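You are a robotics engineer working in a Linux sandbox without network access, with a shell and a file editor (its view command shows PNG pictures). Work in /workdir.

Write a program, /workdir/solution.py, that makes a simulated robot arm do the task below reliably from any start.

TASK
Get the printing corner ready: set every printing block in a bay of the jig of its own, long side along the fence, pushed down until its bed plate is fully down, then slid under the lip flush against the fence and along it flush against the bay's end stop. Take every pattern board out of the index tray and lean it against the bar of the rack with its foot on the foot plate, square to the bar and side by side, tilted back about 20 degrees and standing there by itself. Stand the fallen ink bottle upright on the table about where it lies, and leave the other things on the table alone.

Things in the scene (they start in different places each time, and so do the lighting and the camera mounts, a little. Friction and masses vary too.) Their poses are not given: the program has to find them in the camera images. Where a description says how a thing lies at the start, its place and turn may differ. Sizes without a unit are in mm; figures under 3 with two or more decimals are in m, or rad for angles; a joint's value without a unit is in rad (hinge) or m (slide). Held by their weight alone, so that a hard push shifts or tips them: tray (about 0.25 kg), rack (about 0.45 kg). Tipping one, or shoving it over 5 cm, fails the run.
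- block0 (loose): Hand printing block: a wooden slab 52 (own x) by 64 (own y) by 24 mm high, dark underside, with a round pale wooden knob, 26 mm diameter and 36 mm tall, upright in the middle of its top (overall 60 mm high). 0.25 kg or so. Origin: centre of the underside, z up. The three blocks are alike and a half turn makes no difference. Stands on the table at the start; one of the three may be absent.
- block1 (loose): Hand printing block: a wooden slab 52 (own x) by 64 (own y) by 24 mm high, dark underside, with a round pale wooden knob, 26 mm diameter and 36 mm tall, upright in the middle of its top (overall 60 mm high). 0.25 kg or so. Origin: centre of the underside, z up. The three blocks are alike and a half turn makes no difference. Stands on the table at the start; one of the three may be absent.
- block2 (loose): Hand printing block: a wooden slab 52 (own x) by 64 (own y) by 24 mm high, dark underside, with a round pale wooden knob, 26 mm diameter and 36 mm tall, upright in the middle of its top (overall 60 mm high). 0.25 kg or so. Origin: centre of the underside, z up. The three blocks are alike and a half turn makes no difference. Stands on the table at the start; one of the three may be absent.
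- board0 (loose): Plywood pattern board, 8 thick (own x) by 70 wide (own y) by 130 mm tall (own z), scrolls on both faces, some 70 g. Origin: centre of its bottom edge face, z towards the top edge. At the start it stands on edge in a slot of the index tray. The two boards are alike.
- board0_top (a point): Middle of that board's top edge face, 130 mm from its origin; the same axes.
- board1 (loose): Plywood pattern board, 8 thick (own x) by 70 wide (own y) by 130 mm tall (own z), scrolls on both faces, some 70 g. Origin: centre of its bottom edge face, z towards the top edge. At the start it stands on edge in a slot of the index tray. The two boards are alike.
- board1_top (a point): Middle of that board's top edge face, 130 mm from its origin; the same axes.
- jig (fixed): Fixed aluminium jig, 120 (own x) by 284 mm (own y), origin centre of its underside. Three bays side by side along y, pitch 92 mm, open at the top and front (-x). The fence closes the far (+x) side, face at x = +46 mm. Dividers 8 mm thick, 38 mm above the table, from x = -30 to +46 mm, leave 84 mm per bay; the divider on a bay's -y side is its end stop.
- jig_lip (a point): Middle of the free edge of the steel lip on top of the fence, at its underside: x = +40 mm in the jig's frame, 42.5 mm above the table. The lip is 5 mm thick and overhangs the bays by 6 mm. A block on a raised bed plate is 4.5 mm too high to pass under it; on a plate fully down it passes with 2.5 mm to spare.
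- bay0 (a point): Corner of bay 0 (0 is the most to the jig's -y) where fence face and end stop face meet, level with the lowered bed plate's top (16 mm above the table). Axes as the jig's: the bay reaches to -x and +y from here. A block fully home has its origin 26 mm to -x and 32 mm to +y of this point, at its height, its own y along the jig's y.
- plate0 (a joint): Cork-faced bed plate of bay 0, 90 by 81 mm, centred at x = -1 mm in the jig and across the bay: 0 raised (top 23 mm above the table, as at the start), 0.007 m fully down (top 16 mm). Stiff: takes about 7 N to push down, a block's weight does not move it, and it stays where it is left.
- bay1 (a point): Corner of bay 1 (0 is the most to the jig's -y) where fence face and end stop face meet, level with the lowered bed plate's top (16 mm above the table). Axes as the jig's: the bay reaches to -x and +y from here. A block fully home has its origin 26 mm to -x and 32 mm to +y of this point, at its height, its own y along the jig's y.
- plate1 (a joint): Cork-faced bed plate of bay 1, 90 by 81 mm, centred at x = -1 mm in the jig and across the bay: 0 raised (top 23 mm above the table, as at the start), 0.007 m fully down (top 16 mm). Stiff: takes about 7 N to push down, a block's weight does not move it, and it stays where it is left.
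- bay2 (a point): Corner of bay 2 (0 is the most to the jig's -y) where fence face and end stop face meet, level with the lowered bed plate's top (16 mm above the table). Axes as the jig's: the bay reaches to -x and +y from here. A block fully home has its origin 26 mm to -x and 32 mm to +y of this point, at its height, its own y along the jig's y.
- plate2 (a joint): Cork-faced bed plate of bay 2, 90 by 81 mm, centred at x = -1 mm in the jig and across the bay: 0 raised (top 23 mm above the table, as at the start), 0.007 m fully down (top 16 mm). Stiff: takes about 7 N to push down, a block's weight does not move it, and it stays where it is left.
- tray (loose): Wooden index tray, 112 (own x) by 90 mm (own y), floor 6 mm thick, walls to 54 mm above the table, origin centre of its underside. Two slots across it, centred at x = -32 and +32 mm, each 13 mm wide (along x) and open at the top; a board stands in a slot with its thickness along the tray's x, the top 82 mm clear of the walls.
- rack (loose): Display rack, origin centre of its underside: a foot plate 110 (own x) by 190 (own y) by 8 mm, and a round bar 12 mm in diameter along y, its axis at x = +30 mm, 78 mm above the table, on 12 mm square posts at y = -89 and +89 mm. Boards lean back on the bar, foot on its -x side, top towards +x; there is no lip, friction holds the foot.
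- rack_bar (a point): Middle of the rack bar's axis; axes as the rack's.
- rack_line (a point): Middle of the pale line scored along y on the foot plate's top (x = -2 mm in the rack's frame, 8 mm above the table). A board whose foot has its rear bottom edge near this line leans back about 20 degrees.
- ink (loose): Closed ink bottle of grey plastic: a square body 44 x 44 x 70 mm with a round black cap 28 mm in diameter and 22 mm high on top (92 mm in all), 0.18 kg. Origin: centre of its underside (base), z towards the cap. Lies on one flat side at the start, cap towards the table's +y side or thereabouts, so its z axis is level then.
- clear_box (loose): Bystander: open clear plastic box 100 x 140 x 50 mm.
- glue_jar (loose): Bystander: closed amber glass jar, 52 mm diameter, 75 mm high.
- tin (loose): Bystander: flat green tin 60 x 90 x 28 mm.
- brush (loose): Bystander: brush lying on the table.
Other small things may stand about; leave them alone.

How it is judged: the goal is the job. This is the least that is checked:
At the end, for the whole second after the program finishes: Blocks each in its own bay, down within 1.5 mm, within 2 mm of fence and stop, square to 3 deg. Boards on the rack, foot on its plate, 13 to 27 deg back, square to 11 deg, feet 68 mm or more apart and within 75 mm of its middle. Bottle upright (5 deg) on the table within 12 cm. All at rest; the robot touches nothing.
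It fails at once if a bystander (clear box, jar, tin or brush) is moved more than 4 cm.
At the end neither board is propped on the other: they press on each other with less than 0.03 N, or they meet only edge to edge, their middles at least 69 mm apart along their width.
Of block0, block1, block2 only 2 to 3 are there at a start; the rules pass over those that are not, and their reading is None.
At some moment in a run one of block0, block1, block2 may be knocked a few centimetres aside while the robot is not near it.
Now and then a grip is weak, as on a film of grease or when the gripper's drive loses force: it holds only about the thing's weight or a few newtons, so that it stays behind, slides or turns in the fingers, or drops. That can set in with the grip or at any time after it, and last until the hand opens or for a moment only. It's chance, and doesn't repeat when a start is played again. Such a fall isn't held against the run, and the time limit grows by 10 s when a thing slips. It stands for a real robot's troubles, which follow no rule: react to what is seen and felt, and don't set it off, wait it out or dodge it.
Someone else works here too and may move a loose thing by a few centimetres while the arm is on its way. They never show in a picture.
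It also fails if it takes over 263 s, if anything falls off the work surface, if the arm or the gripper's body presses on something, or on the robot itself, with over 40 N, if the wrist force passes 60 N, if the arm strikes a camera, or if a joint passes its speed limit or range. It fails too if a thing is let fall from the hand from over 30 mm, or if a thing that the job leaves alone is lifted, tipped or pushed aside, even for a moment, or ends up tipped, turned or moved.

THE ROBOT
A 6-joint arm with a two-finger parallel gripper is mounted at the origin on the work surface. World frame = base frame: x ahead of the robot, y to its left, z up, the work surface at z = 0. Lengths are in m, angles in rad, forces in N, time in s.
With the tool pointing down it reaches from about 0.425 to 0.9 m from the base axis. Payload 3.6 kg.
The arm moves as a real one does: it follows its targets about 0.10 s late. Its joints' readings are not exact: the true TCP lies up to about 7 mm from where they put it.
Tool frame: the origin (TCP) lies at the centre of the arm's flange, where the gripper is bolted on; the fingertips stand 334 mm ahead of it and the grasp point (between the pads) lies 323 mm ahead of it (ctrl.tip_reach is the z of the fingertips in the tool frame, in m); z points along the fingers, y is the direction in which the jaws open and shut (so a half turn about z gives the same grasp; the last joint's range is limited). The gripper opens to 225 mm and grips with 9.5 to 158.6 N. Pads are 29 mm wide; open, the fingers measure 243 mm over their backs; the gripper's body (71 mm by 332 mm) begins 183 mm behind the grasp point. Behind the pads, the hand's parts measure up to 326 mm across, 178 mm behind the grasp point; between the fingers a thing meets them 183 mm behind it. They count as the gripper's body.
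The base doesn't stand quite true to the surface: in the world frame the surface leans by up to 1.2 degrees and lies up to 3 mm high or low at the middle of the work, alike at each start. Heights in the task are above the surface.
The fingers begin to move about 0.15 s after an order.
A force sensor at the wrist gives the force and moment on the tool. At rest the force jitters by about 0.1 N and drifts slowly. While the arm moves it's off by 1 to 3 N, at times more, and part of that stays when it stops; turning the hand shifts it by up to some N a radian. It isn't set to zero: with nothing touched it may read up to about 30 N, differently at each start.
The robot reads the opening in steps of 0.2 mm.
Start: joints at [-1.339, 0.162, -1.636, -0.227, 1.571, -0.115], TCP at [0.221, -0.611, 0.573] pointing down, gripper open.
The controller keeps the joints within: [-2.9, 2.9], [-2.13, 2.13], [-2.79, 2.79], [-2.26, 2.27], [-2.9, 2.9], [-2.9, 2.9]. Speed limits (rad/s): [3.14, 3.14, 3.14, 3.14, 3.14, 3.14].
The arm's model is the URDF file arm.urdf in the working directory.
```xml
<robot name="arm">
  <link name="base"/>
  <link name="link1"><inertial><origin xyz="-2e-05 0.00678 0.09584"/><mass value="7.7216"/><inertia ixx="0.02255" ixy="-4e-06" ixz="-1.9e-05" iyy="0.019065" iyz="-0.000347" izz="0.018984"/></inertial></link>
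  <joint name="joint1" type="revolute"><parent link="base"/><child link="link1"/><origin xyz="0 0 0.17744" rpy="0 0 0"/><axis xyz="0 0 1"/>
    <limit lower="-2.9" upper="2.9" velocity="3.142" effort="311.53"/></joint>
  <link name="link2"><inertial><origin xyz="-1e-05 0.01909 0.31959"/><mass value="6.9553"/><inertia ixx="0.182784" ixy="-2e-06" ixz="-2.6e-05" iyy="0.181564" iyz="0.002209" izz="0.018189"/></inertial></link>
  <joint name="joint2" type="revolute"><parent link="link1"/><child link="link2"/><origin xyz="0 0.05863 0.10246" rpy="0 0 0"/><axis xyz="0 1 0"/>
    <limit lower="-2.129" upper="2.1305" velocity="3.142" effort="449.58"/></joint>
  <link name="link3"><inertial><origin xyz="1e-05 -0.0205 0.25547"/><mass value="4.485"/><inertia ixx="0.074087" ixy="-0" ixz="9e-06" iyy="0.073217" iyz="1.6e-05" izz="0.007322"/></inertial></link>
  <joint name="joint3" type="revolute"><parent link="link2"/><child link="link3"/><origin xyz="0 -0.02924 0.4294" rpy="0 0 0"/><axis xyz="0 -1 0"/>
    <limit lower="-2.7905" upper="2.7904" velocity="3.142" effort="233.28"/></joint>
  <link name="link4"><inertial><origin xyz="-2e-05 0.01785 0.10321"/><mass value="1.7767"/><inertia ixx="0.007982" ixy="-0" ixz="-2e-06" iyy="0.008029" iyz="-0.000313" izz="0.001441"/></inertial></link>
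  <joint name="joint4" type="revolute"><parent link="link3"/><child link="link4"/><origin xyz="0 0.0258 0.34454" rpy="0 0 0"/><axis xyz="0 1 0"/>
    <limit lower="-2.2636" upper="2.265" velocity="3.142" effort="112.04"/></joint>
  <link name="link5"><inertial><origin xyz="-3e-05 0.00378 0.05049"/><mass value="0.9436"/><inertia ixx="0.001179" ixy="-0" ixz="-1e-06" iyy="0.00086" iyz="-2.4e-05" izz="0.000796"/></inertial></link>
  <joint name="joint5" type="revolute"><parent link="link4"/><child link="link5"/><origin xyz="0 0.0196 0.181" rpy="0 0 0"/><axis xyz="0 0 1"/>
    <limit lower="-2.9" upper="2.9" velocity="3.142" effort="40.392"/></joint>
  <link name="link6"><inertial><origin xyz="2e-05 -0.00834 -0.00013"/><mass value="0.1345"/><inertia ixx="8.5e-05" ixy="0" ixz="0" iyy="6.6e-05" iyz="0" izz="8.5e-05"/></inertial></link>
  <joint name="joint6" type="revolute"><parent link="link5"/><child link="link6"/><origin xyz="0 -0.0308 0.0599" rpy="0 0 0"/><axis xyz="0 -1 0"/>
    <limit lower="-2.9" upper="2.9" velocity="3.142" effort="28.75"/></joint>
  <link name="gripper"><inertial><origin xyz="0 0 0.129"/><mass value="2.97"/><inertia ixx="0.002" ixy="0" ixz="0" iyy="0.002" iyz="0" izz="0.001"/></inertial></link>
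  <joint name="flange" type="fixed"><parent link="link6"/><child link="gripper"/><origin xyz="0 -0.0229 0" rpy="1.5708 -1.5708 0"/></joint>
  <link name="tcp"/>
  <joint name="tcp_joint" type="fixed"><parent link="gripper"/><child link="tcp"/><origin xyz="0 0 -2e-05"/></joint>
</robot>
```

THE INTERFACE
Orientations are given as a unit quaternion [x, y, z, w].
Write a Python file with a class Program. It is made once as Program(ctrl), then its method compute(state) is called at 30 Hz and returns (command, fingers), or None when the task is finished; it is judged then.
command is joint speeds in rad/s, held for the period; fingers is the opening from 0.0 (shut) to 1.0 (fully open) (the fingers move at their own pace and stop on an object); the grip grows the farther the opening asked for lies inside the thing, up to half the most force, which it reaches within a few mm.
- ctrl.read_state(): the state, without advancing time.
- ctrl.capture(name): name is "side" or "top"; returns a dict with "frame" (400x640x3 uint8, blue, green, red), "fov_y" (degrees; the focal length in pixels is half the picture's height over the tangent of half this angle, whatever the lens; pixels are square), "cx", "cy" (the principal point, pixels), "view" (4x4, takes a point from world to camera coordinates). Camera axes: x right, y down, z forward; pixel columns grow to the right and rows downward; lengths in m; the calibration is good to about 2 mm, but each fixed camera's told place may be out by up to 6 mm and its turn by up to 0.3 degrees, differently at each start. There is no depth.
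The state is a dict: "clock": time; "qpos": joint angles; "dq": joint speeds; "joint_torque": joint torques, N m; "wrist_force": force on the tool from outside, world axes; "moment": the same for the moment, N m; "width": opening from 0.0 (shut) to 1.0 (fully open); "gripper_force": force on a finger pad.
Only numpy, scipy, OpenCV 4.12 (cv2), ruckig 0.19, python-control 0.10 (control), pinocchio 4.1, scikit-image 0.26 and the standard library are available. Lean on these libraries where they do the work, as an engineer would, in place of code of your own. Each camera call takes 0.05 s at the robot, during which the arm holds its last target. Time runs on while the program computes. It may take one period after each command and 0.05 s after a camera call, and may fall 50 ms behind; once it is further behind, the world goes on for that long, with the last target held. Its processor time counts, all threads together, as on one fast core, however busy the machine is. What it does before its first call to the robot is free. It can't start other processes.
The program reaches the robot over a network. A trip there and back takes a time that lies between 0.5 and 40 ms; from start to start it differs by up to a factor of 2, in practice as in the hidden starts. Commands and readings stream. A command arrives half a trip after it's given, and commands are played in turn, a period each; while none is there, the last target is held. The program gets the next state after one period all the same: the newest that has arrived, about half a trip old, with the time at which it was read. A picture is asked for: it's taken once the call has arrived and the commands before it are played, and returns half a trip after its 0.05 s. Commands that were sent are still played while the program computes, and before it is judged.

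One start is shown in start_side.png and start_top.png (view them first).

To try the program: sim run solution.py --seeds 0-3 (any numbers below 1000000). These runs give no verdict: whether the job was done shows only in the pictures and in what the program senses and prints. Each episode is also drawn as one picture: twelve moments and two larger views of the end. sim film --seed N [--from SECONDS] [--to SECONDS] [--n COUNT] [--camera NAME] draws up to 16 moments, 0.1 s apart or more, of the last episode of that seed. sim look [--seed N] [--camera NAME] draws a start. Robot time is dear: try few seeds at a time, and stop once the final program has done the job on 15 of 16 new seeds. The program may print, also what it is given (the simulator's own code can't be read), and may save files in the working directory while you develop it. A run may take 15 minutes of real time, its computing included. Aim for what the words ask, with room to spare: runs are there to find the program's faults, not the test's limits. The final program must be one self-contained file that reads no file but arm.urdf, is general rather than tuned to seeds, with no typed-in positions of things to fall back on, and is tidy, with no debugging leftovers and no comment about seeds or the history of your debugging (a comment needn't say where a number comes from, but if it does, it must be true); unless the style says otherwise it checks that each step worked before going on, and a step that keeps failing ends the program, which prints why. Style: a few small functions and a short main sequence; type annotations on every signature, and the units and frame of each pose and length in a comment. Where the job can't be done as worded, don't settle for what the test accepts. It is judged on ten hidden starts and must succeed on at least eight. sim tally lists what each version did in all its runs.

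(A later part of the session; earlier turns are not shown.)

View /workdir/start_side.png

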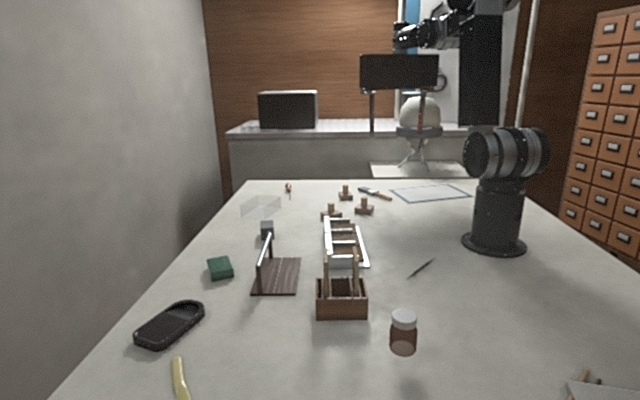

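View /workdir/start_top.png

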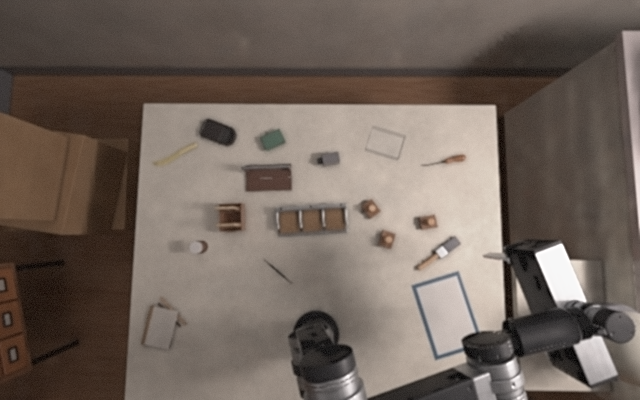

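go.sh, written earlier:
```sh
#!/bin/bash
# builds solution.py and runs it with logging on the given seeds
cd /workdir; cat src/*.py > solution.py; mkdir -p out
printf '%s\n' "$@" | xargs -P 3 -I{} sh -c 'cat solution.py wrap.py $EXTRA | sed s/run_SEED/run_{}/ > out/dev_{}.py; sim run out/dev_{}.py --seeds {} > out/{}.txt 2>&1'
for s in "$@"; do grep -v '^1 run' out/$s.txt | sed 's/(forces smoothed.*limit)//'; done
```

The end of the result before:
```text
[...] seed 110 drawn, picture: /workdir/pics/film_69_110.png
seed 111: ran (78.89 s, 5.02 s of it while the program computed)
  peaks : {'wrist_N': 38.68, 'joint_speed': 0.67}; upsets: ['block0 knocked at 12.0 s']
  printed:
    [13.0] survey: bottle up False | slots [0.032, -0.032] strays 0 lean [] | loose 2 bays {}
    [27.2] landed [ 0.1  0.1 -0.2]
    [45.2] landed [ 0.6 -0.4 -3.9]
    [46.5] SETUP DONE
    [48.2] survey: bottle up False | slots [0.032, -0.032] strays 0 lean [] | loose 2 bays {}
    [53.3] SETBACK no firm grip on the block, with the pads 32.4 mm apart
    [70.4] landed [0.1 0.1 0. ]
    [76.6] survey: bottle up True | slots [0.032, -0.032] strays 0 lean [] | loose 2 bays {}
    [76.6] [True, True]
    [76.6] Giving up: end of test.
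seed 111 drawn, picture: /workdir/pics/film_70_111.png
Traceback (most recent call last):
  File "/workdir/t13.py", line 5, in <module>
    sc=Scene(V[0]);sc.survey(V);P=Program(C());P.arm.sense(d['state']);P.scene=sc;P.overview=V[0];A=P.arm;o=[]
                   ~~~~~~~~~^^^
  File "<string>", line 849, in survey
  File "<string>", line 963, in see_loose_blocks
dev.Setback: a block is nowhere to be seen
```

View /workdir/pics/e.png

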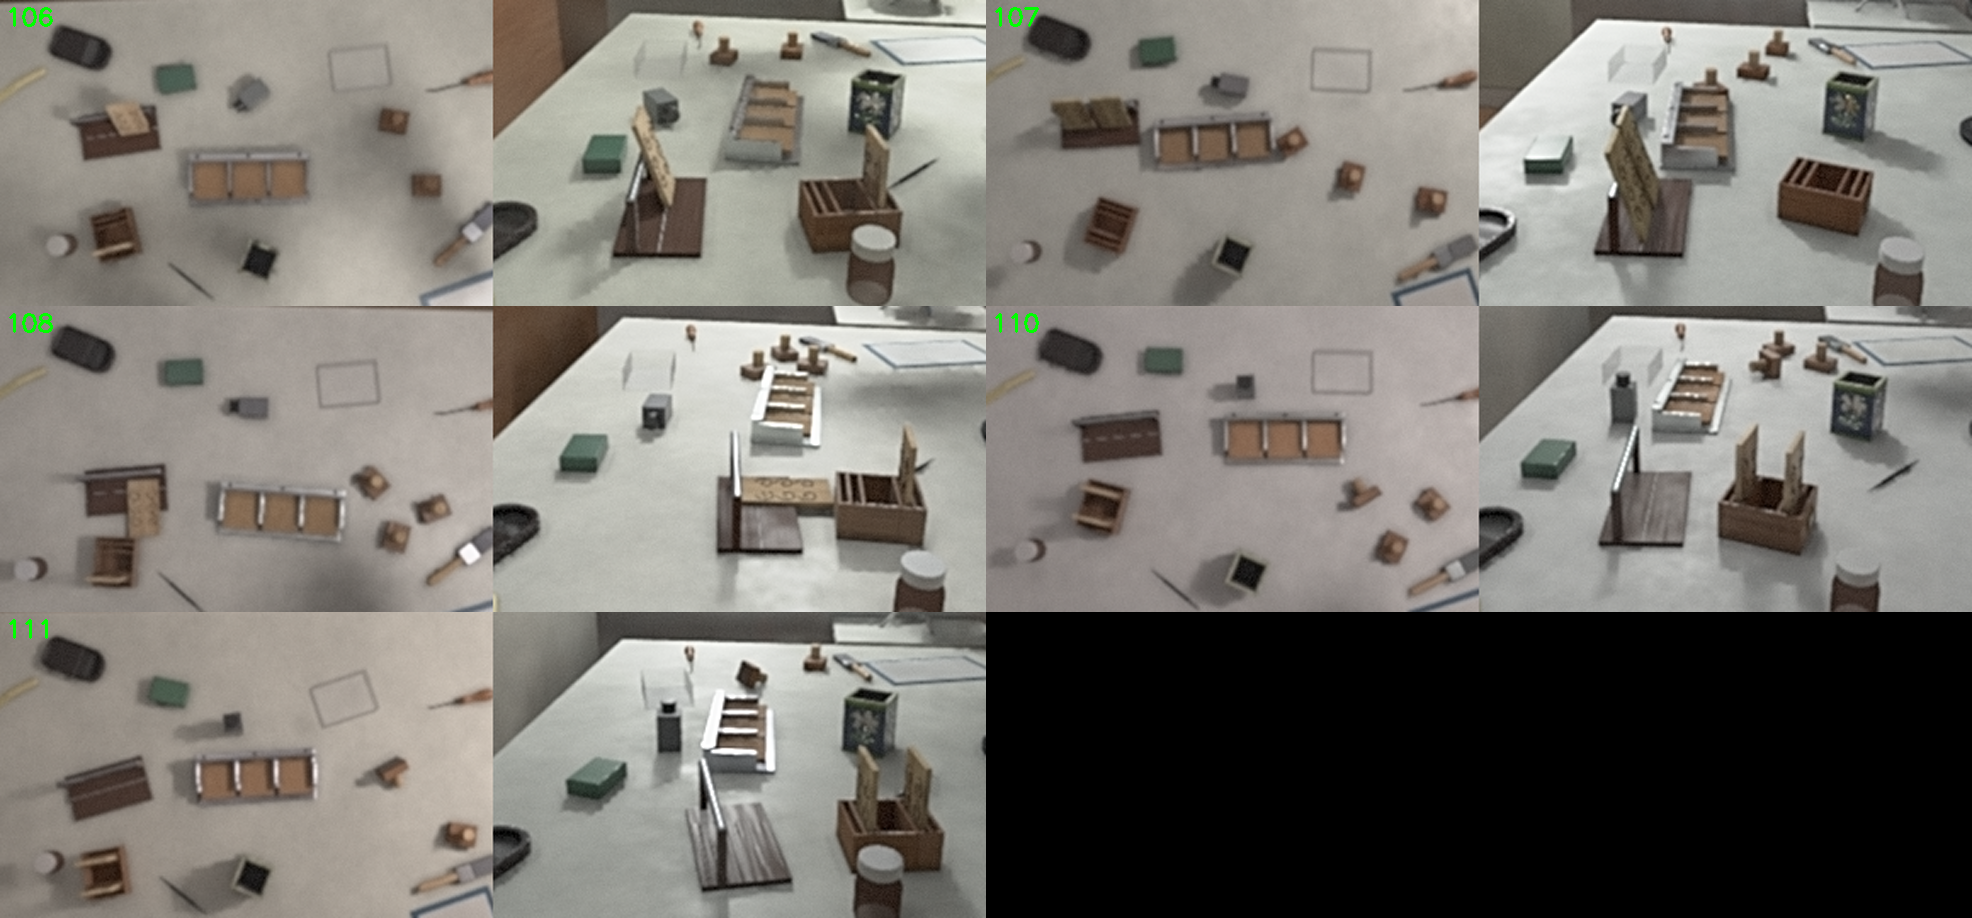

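```bash
cd /workdir && cat go.sh wrap.py && wc -l src/*.py && cat src/a_head.py src/b_models.py src/c_vision.py
```

```bash
cd /workdir && cat src/d_arm.py src/e_scene.py
```

```bash
cd /workdir && cat src/f_task.py
```

```text
#!/bin/bash
# builds solution.py and runs it with logging on the given seeds
cd /workdir; cat src/*.py > solution.py; mkdir -p out
printf '%s\n' "$@" | xargs -P 3 -I{} sh -c 'cat solution.py wrap.py $EXTRA | sed s/run_SEED/run_{}/ > out/dev_{}.py; sim run out/dev_{}.py --seeds {} > out/{}.txt 2>&1'
for s in "$@"; do grep -v '^1 run' out/$s.txt | sed 's/(forces smoothed.*limit)//'; done


import pickle as _pk, time as _tm, builtins as _b
_P = Program
class _Ctrl:
    def __init__(s, c, o): s.c, s.o, s.tip_reach = c, o, c.tip_reach
    def capture(s, n):
        r = s.c.capture(n); _pk.dump(('shot', n, r, s.o.arm.state, s.o.cameras.correction[n]), s.o.f); s.o.f.flush(); return r
def print(*a):
    _b.print('[%.1f]' % _me.arm.state['clock'], *a)
class Program(_P):
    def __init__(s, ctrl):
        global _me; _me = s
        np.set_printoptions(precision=4, suppress=True, linewidth=200)
        s.f = open('data/run_SEED.pkl', 'wb'); super().__init__(_Ctrl(ctrl, s))
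    def compute(s, st):
        r = super().compute(st)
        _pk.dump(('st', st, s.arm.target, s.arm.gap), s.f); s.f.flush()
        return r
def _trace(cls, name, after):
    f = getattr(cls, name)
    def g(self, *a, **k):
        r = yield from f(self, *a, **k); after(self, r, *a); return r
    setattr(cls, name, g)
_trace(Arm, 'slide', lambda s, r, fr, ax, *a: ax and print('corner', (relative(fr, s.hand)[:3, 3] * 1e3).round(1), 'yaw', round(wrap(heading(relative(fr, s.hand)[:3, 0]), np.pi) / DEG, 1)))
_pd = _P.put_down
def _put(self, hand, *a):
    yield from _pd(self, hand, *a); print('landed', ((self.arm.hand - hand)[:3, 3] * 1e3).round(1))
_P.put_down = _put
_sv = Scene.survey
def _survey(s, v):
    first = s.bottle is None
    try: _sv(s, v)
    finally:
        if not first: print('survey: bottle up', is_upright(s.bottle), '| slots', s.slots, 'strays', len(s.strays), 'lean', [((p[:2, 3] * 1e3).round(0).tolist(), Rotation.from_matrix(p[:3, :3]).as_euler('ZYX', True)[:2].round(1).tolist()) for p in s.leaning.values()], '| loose', len(s.loose), 'bays', {b: (relative(s.home(b), p)[:2, 3] * 1e3).round(1).tolist() for b, p in s.in_bay.items()})
Scene.survey = _survey
   86 src/a_head.py
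   96 src/b_models.py
  272 src/c_vision.py
  303 src/d_arm.py
  214 src/e_scene.py
  423 src/f_task.py
 1394 total
"""Get the printing corner ready: bottle upright, boards on the rack, blocks home in the jig.

Units are m, rad, N and s; picture coordinates are pixels (column, row). A pose is a 4x4 matrix.
Unless a comment names another frame, poses and points are in the table frame: the robot's base
frame, tipped and shifted a little so that z = 0 is the work surface. A hand pose has the tool's
axes and its origin midway between the fingertips.
"""
from __future__ import annotations

from collections import Counter
from collections.abc import Callable, Generator, Sequence
from dataclasses import dataclass, replace
from itertools import product
from typing import Any

import cv2
import numpy as np
import pinocchio as pin
import ruckig
from scipy.optimize import least_squares, linprog
from scipy.spatial.transform import Rotation

cv2.setNumThreads(1)

Array = np.ndarray
Vector = Sequence[float] | np.ndarray
Steps = Generator[np.ndarray, None, Any]  # yields one joint target (rad) per control period
DEG = np.pi / 180
X, Y, Z = np.eye(3)


class Setback(Exception):
    """A step did not work; looking again and retrying may help."""


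# ------------------------------------------------------------------------------------------ geometry

def shift(x: float = 0.0, y: float = 0.0, z: float = 0.0) -> Array:
    """Pure translation (m)."""
    pose = np.eye(4)
    pose[:3, 3] = x, y, z
    return pose


def turn(rotvec: Vector) -> Array:
    """Pure rotation (axis times angle, rad)."""
    pose = np.eye(4)
    pose[:3, :3] = pin.exp3(np.asarray(rotvec, float))
    return pose


def swivel(pose: Array, rotvec: Vector) -> Array:
    """The pose turned about its own origin; rotvec (rad) is in table axes."""
    return shift(*pose[:3, 3]) @ turn(rotvec) @ shift(*-pose[:3, 3]) @ pose


def nudge(pose: Array, step: Array) -> Array:
    """The pose after a step: a shift (m) and a turn (rad) about its origin, in table axes."""
    return shift(*step[:3]) @ swivel(pose, step[3:])


def carry(pose: Array, points: Vector) -> Array:
    """Points (m) taken from the pose's own frame to its parent frame."""
    return np.asarray(points) @ pose[:3, :3].T + pose[:3, 3]


def relative(frame: Array, pose: Array) -> Array:
    """The pose expressed in the given frame."""
    return np.linalg.solve(frame, pose)


def heading(vector: Vector) -> float:
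    """Direction (rad) of a vector about z."""
    return float(np.arctan2(vector[1], vector[0]))


def wrap(angle: float, period: float = 2 * np.pi) -> float:
    """The equivalent angle (rad) nearest to zero."""
    return (angle + period / 2) % period - period / 2


def apart(a: Array, b: Array) -> float:
    """Level distance (m) between the origins of two poses."""
    return float(np.linalg.norm(a[:2, 3] - b[:2, 3]))


# -------------------------------------------------------------------------------------------- models

@dataclass(frozen=True)
class Part:
    """A convex piece of a thing, in the thing's own frame (m)."""
    corners: Array
    faces: list[list[int]]
    normals: Array
    colour: Array  # blue, green, red as a share of the table's brightness
    layer: int  # a higher layer hides a lower one


Model = list[Part]
Thing = tuple[Model, Array]  # a model and its pose


def prism(outline: Vector, z: Vector, colour: Vector, layer: int) -> Part:
    """Upright prism from an anticlockwise outline and a z range, both in mm."""
    n = len(outline)
    corners = np.array([[*point, height] for height in z for point in outline]) / 1000
    faces = [list(range(n))[::-1], list(range(n, 2 * n))]
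    faces += [[i, (i + 1) % n, n + (i + 1) % n, n + i] for i in range(n)]
    normals = np.array([np.cross(corners[f[1]] - corners[f[0]], corners[f[2]] - corners[f[1]]) for f in faces])
    return Part(corners, faces, normals / np.linalg.norm(normals, axis=1)[:, None], np.array(colour), layer)


def box(x: Vector, y: Vector, z: Vector, colour: Vector, layer: int = 0) -> Part:
    """Box from its three ranges in mm."""
    return prism([(x[0], y[0]), (x[1], y[0]), (x[1], y[1]), (x[0], y[1])], z, colour, layer)


def peg(diameter: float, z: Vector, colour: Vector) -> Part:
    """Cylinder on the z axis, as the octagonal prism of equal area; sizes in mm."""
    angles = np.arange(8) * np.pi / 4
    return prism(0.527 * diameter * np.c_[np.cos(angles), np.sin(angles)], z, colour, 0)


SLAB, KNOB, PLYWOOD = (0.42, 0.50, 0.66), (0.68, 0.83, 1.00), (0.75, 0.92, 1.03)
CORK, METAL = (0.50, 0.65, 0.84), (0.95, 0.95, 0.95)
TRAY_INSIDE, RACK_WOOD = (0.26, 0.32, 0.43), (0.36, 0.38, 0.48)
GREY, BLACK, RED = (0.58, 0.56, 0.54), (0.18, 0.18, 0.18), (0.25, 0.25, 0.60)

BAY_CENTRES = (-92, 0, 92)  # mm along the jig's y
BLOCK = [box((-26, 26), (-32, 32), (0, 24), SLAB), peg(26, (24, 60), KNOB)]
BLOCK_CROSSWISE = [box((-32, 32), (-26, 26), (0, 24), SLAB), peg(26, (24, 60), KNOB)]
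KNOB_TOP = [peg(26, (59.9, 60), KNOB)]
BOARD = [box((-4, 4), (-35, 35), (0, 130), PLYWOOD)]
BOARD_CENTRED = [box((-4, 4), (-35, 35), (-65, 65), PLYWOOD)]
BOARD_HEAD = [box((-4, 4), (-35, 35), (85, 130), PLYWOOD)]
BOTTLE = [box((-22, 22), (-22, 22), (0, 70), GREY), peg(28, (70, 92), BLACK)]
JIG = [box((-60, 60), (-142, 142), (0, 8), METAL),
       *(box((-46, 44), (y - 40.5, y + 40.5), (17, 23), CORK, 1) for y in BAY_CENTRES),
       *(box((-30, 46), (y - 4, y + 4), (23, 38), METAL, 2) for y in (-138, -46, 46, 138)),
       box((46, 60), (-142, 142), (23, 42.5), GREY, 3), box((40, 60), (-142, 142), (42.5, 47.5), METAL, 4)]
RACK = [box((-55, 55), (-95, 95), (0, 8), RACK_WOOD),
        *(box((24, 36), (y - 6, y + 6), (8, 73), RACK_WOOD, 1) for y in (-89, 89)),
        box((25, 35), (-95, 95), (73, 83), METAL, 2)]
TRAY = [box((-56, 56), (-45, 45), (0, 54), SLAB), box((-52, 52), (-41, 41), (53.9, 54), TRAY_INSIDE, 1)]


def tray_with_boards(slots: Sequence[float]) -> Model:
    """The tray with a board in each of the given slots (m along the tray's x)."""
    return TRAY + [box((1000 * x - 4, 1000 * x + 4), (-35, 35), (54, 136), PLYWOOD, 2) for x in slots]


def fingers(gap: float) -> Model:
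    """The front ends of both fingers, pads a gap (m) apart, in the hand's frame."""
    parts = []
    for sign in (-1, 1):
        pad, back = (sorted(sign * (500 * gap + np.array(depth))) for depth in ((0, 2.5), (2.5, 10)))
        parts += [box((-13.5, 13.5), pad, (-101, -1), RED), box((-14.5, 14.5), back, (-101, 0), METAL),
                  box((-15.5, 15.5), back, (-125, -101), METAL, -1)]
    return parts


def solids(model: Model, pose: Array) -> list[Array]:
    """Corners (m) of each part of a model at a pose."""
    return [carry(pose, part.corners) for part in model]


def middle(model: Model, pose: Array) -> Array:
    """Centre (m) of a model's first part."""
    return carry(pose, model[0].corners.mean(0))


def clearance(points: Array, things: Sequence[Thing]) -> float:
    """A lower bound on the distance (m) from the points (m) to the things; negative if one is inside."""
    least = np.inf
    for model, pose in things:
        local = carry(np.linalg.inv(pose), points)
        for part in model:
            offsets = np.sum(part.normals * part.corners[[face[0] for face in part.faces]], axis=1)
            least = min(least, (local @ part.normals.T - offsets).max(1).min())
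    return least


# -------------------------------------------------------------------------------------------- vision

# From white-balanced blue, green, red to brightness, warmth and greenness. Hue is stressed because
# shadows hardly change it.
FEATURES = np.array([[1 / 3, 1 / 3, 1 / 3], [-1.5, 0, 1.5], [-1, 2, -1]], np.float32)
BLUR = {"top": 1.0, "side": 0.7}  # px
OVERSAMPLE = 4
# A freedom is a small step (m, rad) that a fit may take: a shift and a turn, in table axes.
ON_TABLE = np.array([[0.002, 0, 0, 0, 0, 0], [0, 0.002, 0, 0, 0, 0], [0, 0, 0, 0, 0, 0.03]])


@dataclass(frozen=True)
class View:
    """One picture and the camera that took it."""
    name: str
    image: Array  # FEATURES per pixel; the table's brightness is about 1
    focal: float  # px
    centre: Array  # px
    camera: Array  # takes points from the table frame to the camera's
    clear: Array  # per pixel: 0 where something known is in the way, else 1

    @property
    def eye(self) -> Array:
        """Where the camera is (m)."""
        return -self.camera[:3, 3] @ self.camera[:3, :3]

    @property
    def across(self) -> Array:
        """The two freedoms that shift a thing across the picture."""
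        return np.c_[0.002 * self.camera[:2, :3], np.zeros((2, 3))]

    def project(self, points: Vector) -> Array:
        """Pixels at which points (m) appear."""
        seen = carry(self.camera, points)
        return self.focal * seen[..., :2] / np.maximum(seen[..., 2:], 0.05) + self.centre

    def ground(self, pixel: Vector, height: float) -> Array:
        """The point (m) at the given height (m) that appears at a pixel."""
        ray = np.append((pixel - self.centre) / self.focal, 1) @ self.camera[:3, :3]
        return self.eye + ray * (height - self.eye[2]) / ray[2]

    def window(self, points: Array, margin: int) -> tuple[slice, slice]:
        """Rows and columns around the points (m), with a margin (px), cut to the picture."""
        pixels, size = self.project(points), np.array(self.clear.shape[::-1])
        low = np.clip(np.floor(pixels.min(0)).astype(int) - margin, 0, size - 2)
        high = np.clip(np.ceil(pixels.max(0)).astype(int) + margin + 1, low + 2, size)
        return slice(low[1], high[1]), slice(low[0], high[0])

    def unshaded(self) -> View:
        """The view with every pixel equally bright, which leaves hue only and no shadows."""
        hue = 0.7 * self.image[..., 1:] / (self.image[..., :1] + 0.01)
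        return replace(self, image=np.dstack([np.ones_like(self.clear), hue]))

    def behind(self, solids: Sequence[Array]) -> View:
        """The view without the pixels covered by convex solids (arrays of corners, m)."""
        clear = np.ones_like(self.clear)
        for solid in solids:
            cv2.fillConvexPoly(clear, cv2.convexHull(self.project(solid).round().astype(np.int32)), 0)
        return replace(self, clear=self.clear * cv2.erode(clear, np.ones((3, 3))))


@dataclass(frozen=True)
class Sighting:
    """A fitted pose and how well the model matches the picture there (1 is perfect)."""
    pose: Array
    score: float


def render(model: Model, pose: Array, view: View, window: tuple[slice, slice]) -> Array:
    """Share of each pixel of the window that each face covers: rows x columns x faces."""
    rows, columns = (s.stop - s.start for s in window)
    labels = np.zeros((rows * OVERSAMPLE, columns * OVERSAMPLE), np.uint8)
    eye = (view.eye - pose[:3, 3]) @ pose[:3, :3]
    first = np.cumsum([1] + [len(part.faces) for part in model])
    order = sorted(zip(first, model), key=lambda p: (p[1].layer, -np.linalg.norm(p[1].corners.mean(0) - eye)))
    for label, part in order:
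        pixels = view.project(carry(pose, part.corners)) - (window[1].start, window[0].start)
        fixed_point = (((pixels + 0.5) * OVERSAMPLE - 0.5) * 16).round().astype(np.int32)
        for i, face in enumerate(part.faces):
            if part.normals[i] @ (eye - part.corners[face[0]]) > 0:
                cv2.fillConvexPoly(labels, fixed_point[face], int(label + i), shift=4)
    cell = np.add.outer(np.arange(rows).repeat(OVERSAMPLE) * columns, np.arange(columns).repeat(OVERSAMPLE))
    counts = np.bincount((cell * first[-1] + labels).ravel(), minlength=rows * columns * first[-1])
    return counts.reshape(rows, columns, -1)[..., 1:].astype(np.float32) / OVERSAMPLE ** 2


def soften(image: Array, sigma: float) -> Array:
    """Gaussian blur (sigma in px)."""
    return cv2.GaussianBlur(image, (0, 0), sigma)


def face_colours(model: Model, pose: Array) -> Array:
    """Expected FEATURES of each face, lit from above."""
    colours = [np.outer(0.7 + 0.3 * part.normals @ pose[2, :3], part.colour) for part in model]
    return (np.vstack(colours) @ FEATURES.T).astype(np.float32)


def template(model: Model, pose: Array, view: View) -> tuple[Array, Array, tuple[slice, slice]]:
    """The model's expected look on bare table, the pixels on or next to it, and their window."""
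    window = view.window(np.vstack(solids(model, pose)), 3)
    cover = render(model, pose, view, window)
    look = soften(cover @ (face_colours(model, pose) - np.float32(X)), BLUR[view.name]) + np.float32(X)
    return look, (soften(cover.sum(2), 1.5) > 0.03).astype(np.float32), window


def likeness(model: Model, pose: Array, view: View, if_hidden: float = 0.0) -> float:
    """Correlation of the picture with the model's expected look, marked down where contrast is lacking."""
    look, near, window = template(model, pose, view)
    use = near * view.clear[window] > 0
    if use.sum() < 0.3 * near.sum() + 4:
        return if_hidden
    expected, seen = look[use], view.image[window][use]
    seen = seen * expected[:, 0].mean() / seen[:, 0].mean()
    expected, seen = (a - expected[:, 0].mean() * X for a in (expected, seen))
    spread = np.linalg.norm(expected)
    return float(np.sum(expected * seen) / spread / max(np.linalg.norm(seen), 0.7 * spread))


def normal_equations(model: Model, pose: Array, view: View, freedoms: Array) -> tuple[Array, Array]:
    """Gauss-Newton terms for the freedoms, with the faces' colours fitted and eliminated."""
    window, blur = view.window(np.vstack(solids(model, pose)), 5), BLUR[view.name]
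    image, clear = view.image[window], view.clear[window]
    cover = render(model, pose, view, window)
    shown = cover.any(axis=(0, 1))
    cover = soften(cover[..., shown], blur).reshape(*clear.shape, -1)
    inside = cover.sum(2)
    outside = (inside < 0.05) * clear + np.float32(1e-6)
    backdrop = soften(image * outside[..., None], 1.2) / soften(outside, 1.2)[..., None]
    use = (inside > 0.02) & (clear > 0)
    cover, backdrop = cover[use], backdrop[use]
    wanted = image[use] - (1 - inside[use, None]) * backdrop
    colours = face_colours(model, pose)
    colours *= (wanted[:, 0].sum() + 1) / ((cover @ colours[shown, 0]).sum() + 1)
    error = wanted - cover @ colours[shown]
    weight = np.ones((len(cover), 1), np.float32)
    for _ in range(2):
        gram = cover.T @ (weight * cover) + 0.3 * np.eye(cover.shape[1])
        tint = np.linalg.solve(gram, cover.T @ (weight * error))
        residual = error - cover @ tint
        used_weight, weight = weight, 1 / (1 + np.sum(residual ** 2, 1, keepdims=True) / 0.2 ** 2)
    colours[shown] += tint
    paint = np.c_[colours, np.ones(len(colours))].astype(np.float32)
    slopes = []
    for step in freedoms:
        ahead, back = (render(model, nudge(pose, sign * step), view, window) for sign in (1, -1))
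        change = soften((ahead - back) @ paint / 2, blur)[use]
        slopes.append(change[:, :3] - change[:, 3:] * backdrop)
    slopes = np.array(slopes)
    unexplained = slopes - cover @ np.linalg.solve(gram, cover.T @ (used_weight * slopes))
    weighted = (used_weight * slopes).reshape(len(freedoms), -1)
    return weighted @ unexplained.reshape(len(freedoms), -1).T, weighted @ residual.ravel()


def refine(model: Model, pose: Array, views: Sequence[View], freedoms: Array = ON_TABLE) -> Sighting:
    """Fit a roughly known pose to the pictures, moving it only along the freedoms."""
    for _ in range(10):
        terms = [normal_equations(model, pose, view, freedoms) for view in views]
        steps = np.linalg.solve(sum(t[0] for t in terms) + 1e-3 * np.eye(len(freedoms)), sum(t[1] for t in terms))
        pose = nudge(pose, np.clip(1.3 * steps, -2, 2) @ freedoms)
        if np.abs(steps).max() < 0.06:
            break
    first = likeness(model, pose, views[0])
    score = 0.6 * first + 0.4 * likeness(model, pose, views[-1], 0.9 * first)
    return Sighting(pose, score)


def landmark(model: Model, pose: Array, view: View) -> tuple[Array, Array]:
    """For calibration: the middle (m) of a thing of known pose, and the pixel where that is seen."""
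    rough = refine(model, pose, [view], 2 * view.across).pose
    return middle(model, pose), view.project(middle(model, refine(model, rough, [view], view.across).pose))


def search(model: Model, guesses: Sequence[Array], view: View, radius: float, count: int) -> list[Array]:
    """Rough poses of the best matches: each guess is slid level by up to about radius (m)."""
    peaks = []
    for guess in guesses:
        look, _, window = template(model, guess, view)
        corners = np.vstack(solids(model, guess))
        area = view.window(np.vstack([corners + radius * (X + Y), corners - radius * (X + Y)]), 4)
        match = cv2.matchTemplate(view.image[area], look, cv2.TM_CCOEFF_NORMED)
        centre = corners.mean(0)
        for _ in range(count):
            _, score, _, at = cv2.minMaxLoc(match)
            cv2.circle(match, at, 8, -1, -1)
            slid = np.add(at, (area[1].start - window[1].start, area[0].start - window[0].start))
            peaks.append((score, shift(*view.ground(view.project(centre) + slid, centre[2]) - centre) @ guess))
    return [pose for _, pose in sorted(peaks, key=lambda peak: -peak[0])]


def spun(pose: Array, span: float, pitch: float) -> list[Array]:
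    """The pose turned about the vertical, every pitch (rad) across a span (rad)."""
    return [swivel(pose, Z * angle) for angle in np.arange(-span / 2, span / 2, pitch)]


def find(model: Model, guesses: Sequence[Array], views: Sequence[View], radius: float, count: int) -> list[Sighting]:
    """Up to count separate sightings of a model within about radius (m) of the guesses, best first."""
    rough = search(model, guesses, views[0], radius, 3)[:25 * (count + 1)]
    rough = sorted((Sighting(pose, likeness(model, pose, views[0])) for pose in rough), key=lambda s: -s.score)
    found = []
    while rough and len(found) < count and rough[0].score > 0.5:
        found.append(refine(model, rough[0].pose, views))
        taken = middle(model, rough[0].pose)
        rough = [s for s in rough if np.linalg.norm(middle(model, s.pose) - taken) > 0.045]
    return sorted(found, key=lambda s: -s.score)


def without(view: View, things: Sequence[Thing]) -> View:
    """The view with the things' pixels marked as hidden."""
    return view.behind([solid for thing in things for solid in solids(*thing)])


def unobstructed(views: Sequence[View], point: Array, things: Sequence[Thing]) -> list[View]:
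    """The top view without the things, and the side view without those that are nearer than a point (m)."""
    top, side = views
    nearer = [t for t in things if np.linalg.norm(middle(*t) - side.eye) < np.linalg.norm(point - side.eye)]
    return [without(top, things), without(side, nearer)]


def edge_contrast(solid: Array, view: View) -> float:
    """Mean change of colour, mostly of hue, across the long sides of a convex solid's outline (corners, m)."""
    outline = cv2.convexHull(np.float32(view.project(solid)))[:, 0]
    steps = []
    for a, b in zip(outline, np.roll(outline, 1, axis=0)):
        length = np.linalg.norm(b - a)
        if length > 6:
            along, normal = a + np.linspace(0.2, 0.8, 8)[:, None] * (b - a), (b - a)[::-1] * (1, -1) / length
            sides = cv2.remap(view.image, np.float32([along - normal, along + normal]), None, cv2.INTER_CUBIC).mean(1)
            steps.append(np.linalg.norm(np.diff(np.c_[sides * (0.3, 1, 1), sides / sides[:, :1]], axis=0)))
    return float(np.mean(steps))


def shows_plywood(model: Model, pose: Array, views: Sequence[View]) -> bool:
    """Whether the model's outline is filled with the boards' hue, which is yellower than the other woods."""
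    hues = []
    for view in views:
        window = view.window(np.vstack(solids(model, pose)), 1)
        pixels = view.image[window][render(model, pose, view, window).sum(2) * view.clear[window] > 0.8]
        if len(pixels) > 8:
            hues.append(np.median(pixels[:, 1:] / (pixels[:, :1] + 1e-3), axis=0))
    warmth, greenness = np.reshape(hues, (-1, 2)).T
    return bool(hues) and warmth.min() > 0.12 and np.mean(greenness / warmth) > -0.11


def find_knob(pose: Array, offsets: Array, top: View) -> Array | None:
    """The block pose shifted onto a knob top seen at one of the offsets (m, block frame), if there is one."""
    yellowness = soften(top.image @ np.float32([0.3, 0.6, 0.9]), 0.7) / (soften(top.image[..., 0], 8) + 1e-3)
    angles = np.arange(12) * np.pi / 6
    ring = np.c_[np.cos(angles), np.sin(angles), np.zeros(12)]
    inner, outer = (cv2.remap(yellowness, np.float32(top.project(carry(pose, offsets[:, None] + 0.06 * Z + r * ring))),
                              None, cv2.INTER_LINEAR) for r in (0.008, 0.018))
    contrast = np.quantile(inner - outer, 0.25, axis=1)
    if contrast.max() < 0.05:
        return None
    return refine(KNOB_TOP, pose @ shift(*offsets[contrast.argmax()]), [top], ON_TABLE[:2]).pose


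def bare_spot(top: View, near: Array, room: float) -> Array:
    """The point (m) in easy reach, nearest to another, that has bare table for room (m) all round."""
    pitch = 0.004
    grid = np.moveaxis(np.mgrid[0.1:0.9:pitch, -0.7:0.7:pitch, 0:1][..., 0], 0, -1)
    pixels = np.float32(top.project(grid))
    image, clear = (cv2.remap(a, pixels, None, cv2.INTER_LINEAR) for a in (soften(top.image, 1), top.clear))
    smooth = np.abs(image[..., 0] - soften(image[..., 0], 3)) < 0.02
    bare = smooth & (np.abs(image[..., 1:]).max(2) < 0.1) & (image[..., 0] > 0.55) & (clear > 0.9)
    free = pitch * cv2.distanceTransform(np.uint8(bare), cv2.DIST_L2, 5)
    radius = np.linalg.norm(grid, axis=2)
    spots = grid[(free > room) & (radius > 0.48) & (radius < 0.72) & (grid[..., 0] > 0.25)]
    if not len(spots):
        raise Setback("there is no bare spot on the table to put a thing down on")
    return spots[np.linalg.norm(spots - near, axis=1).argmin()]
```

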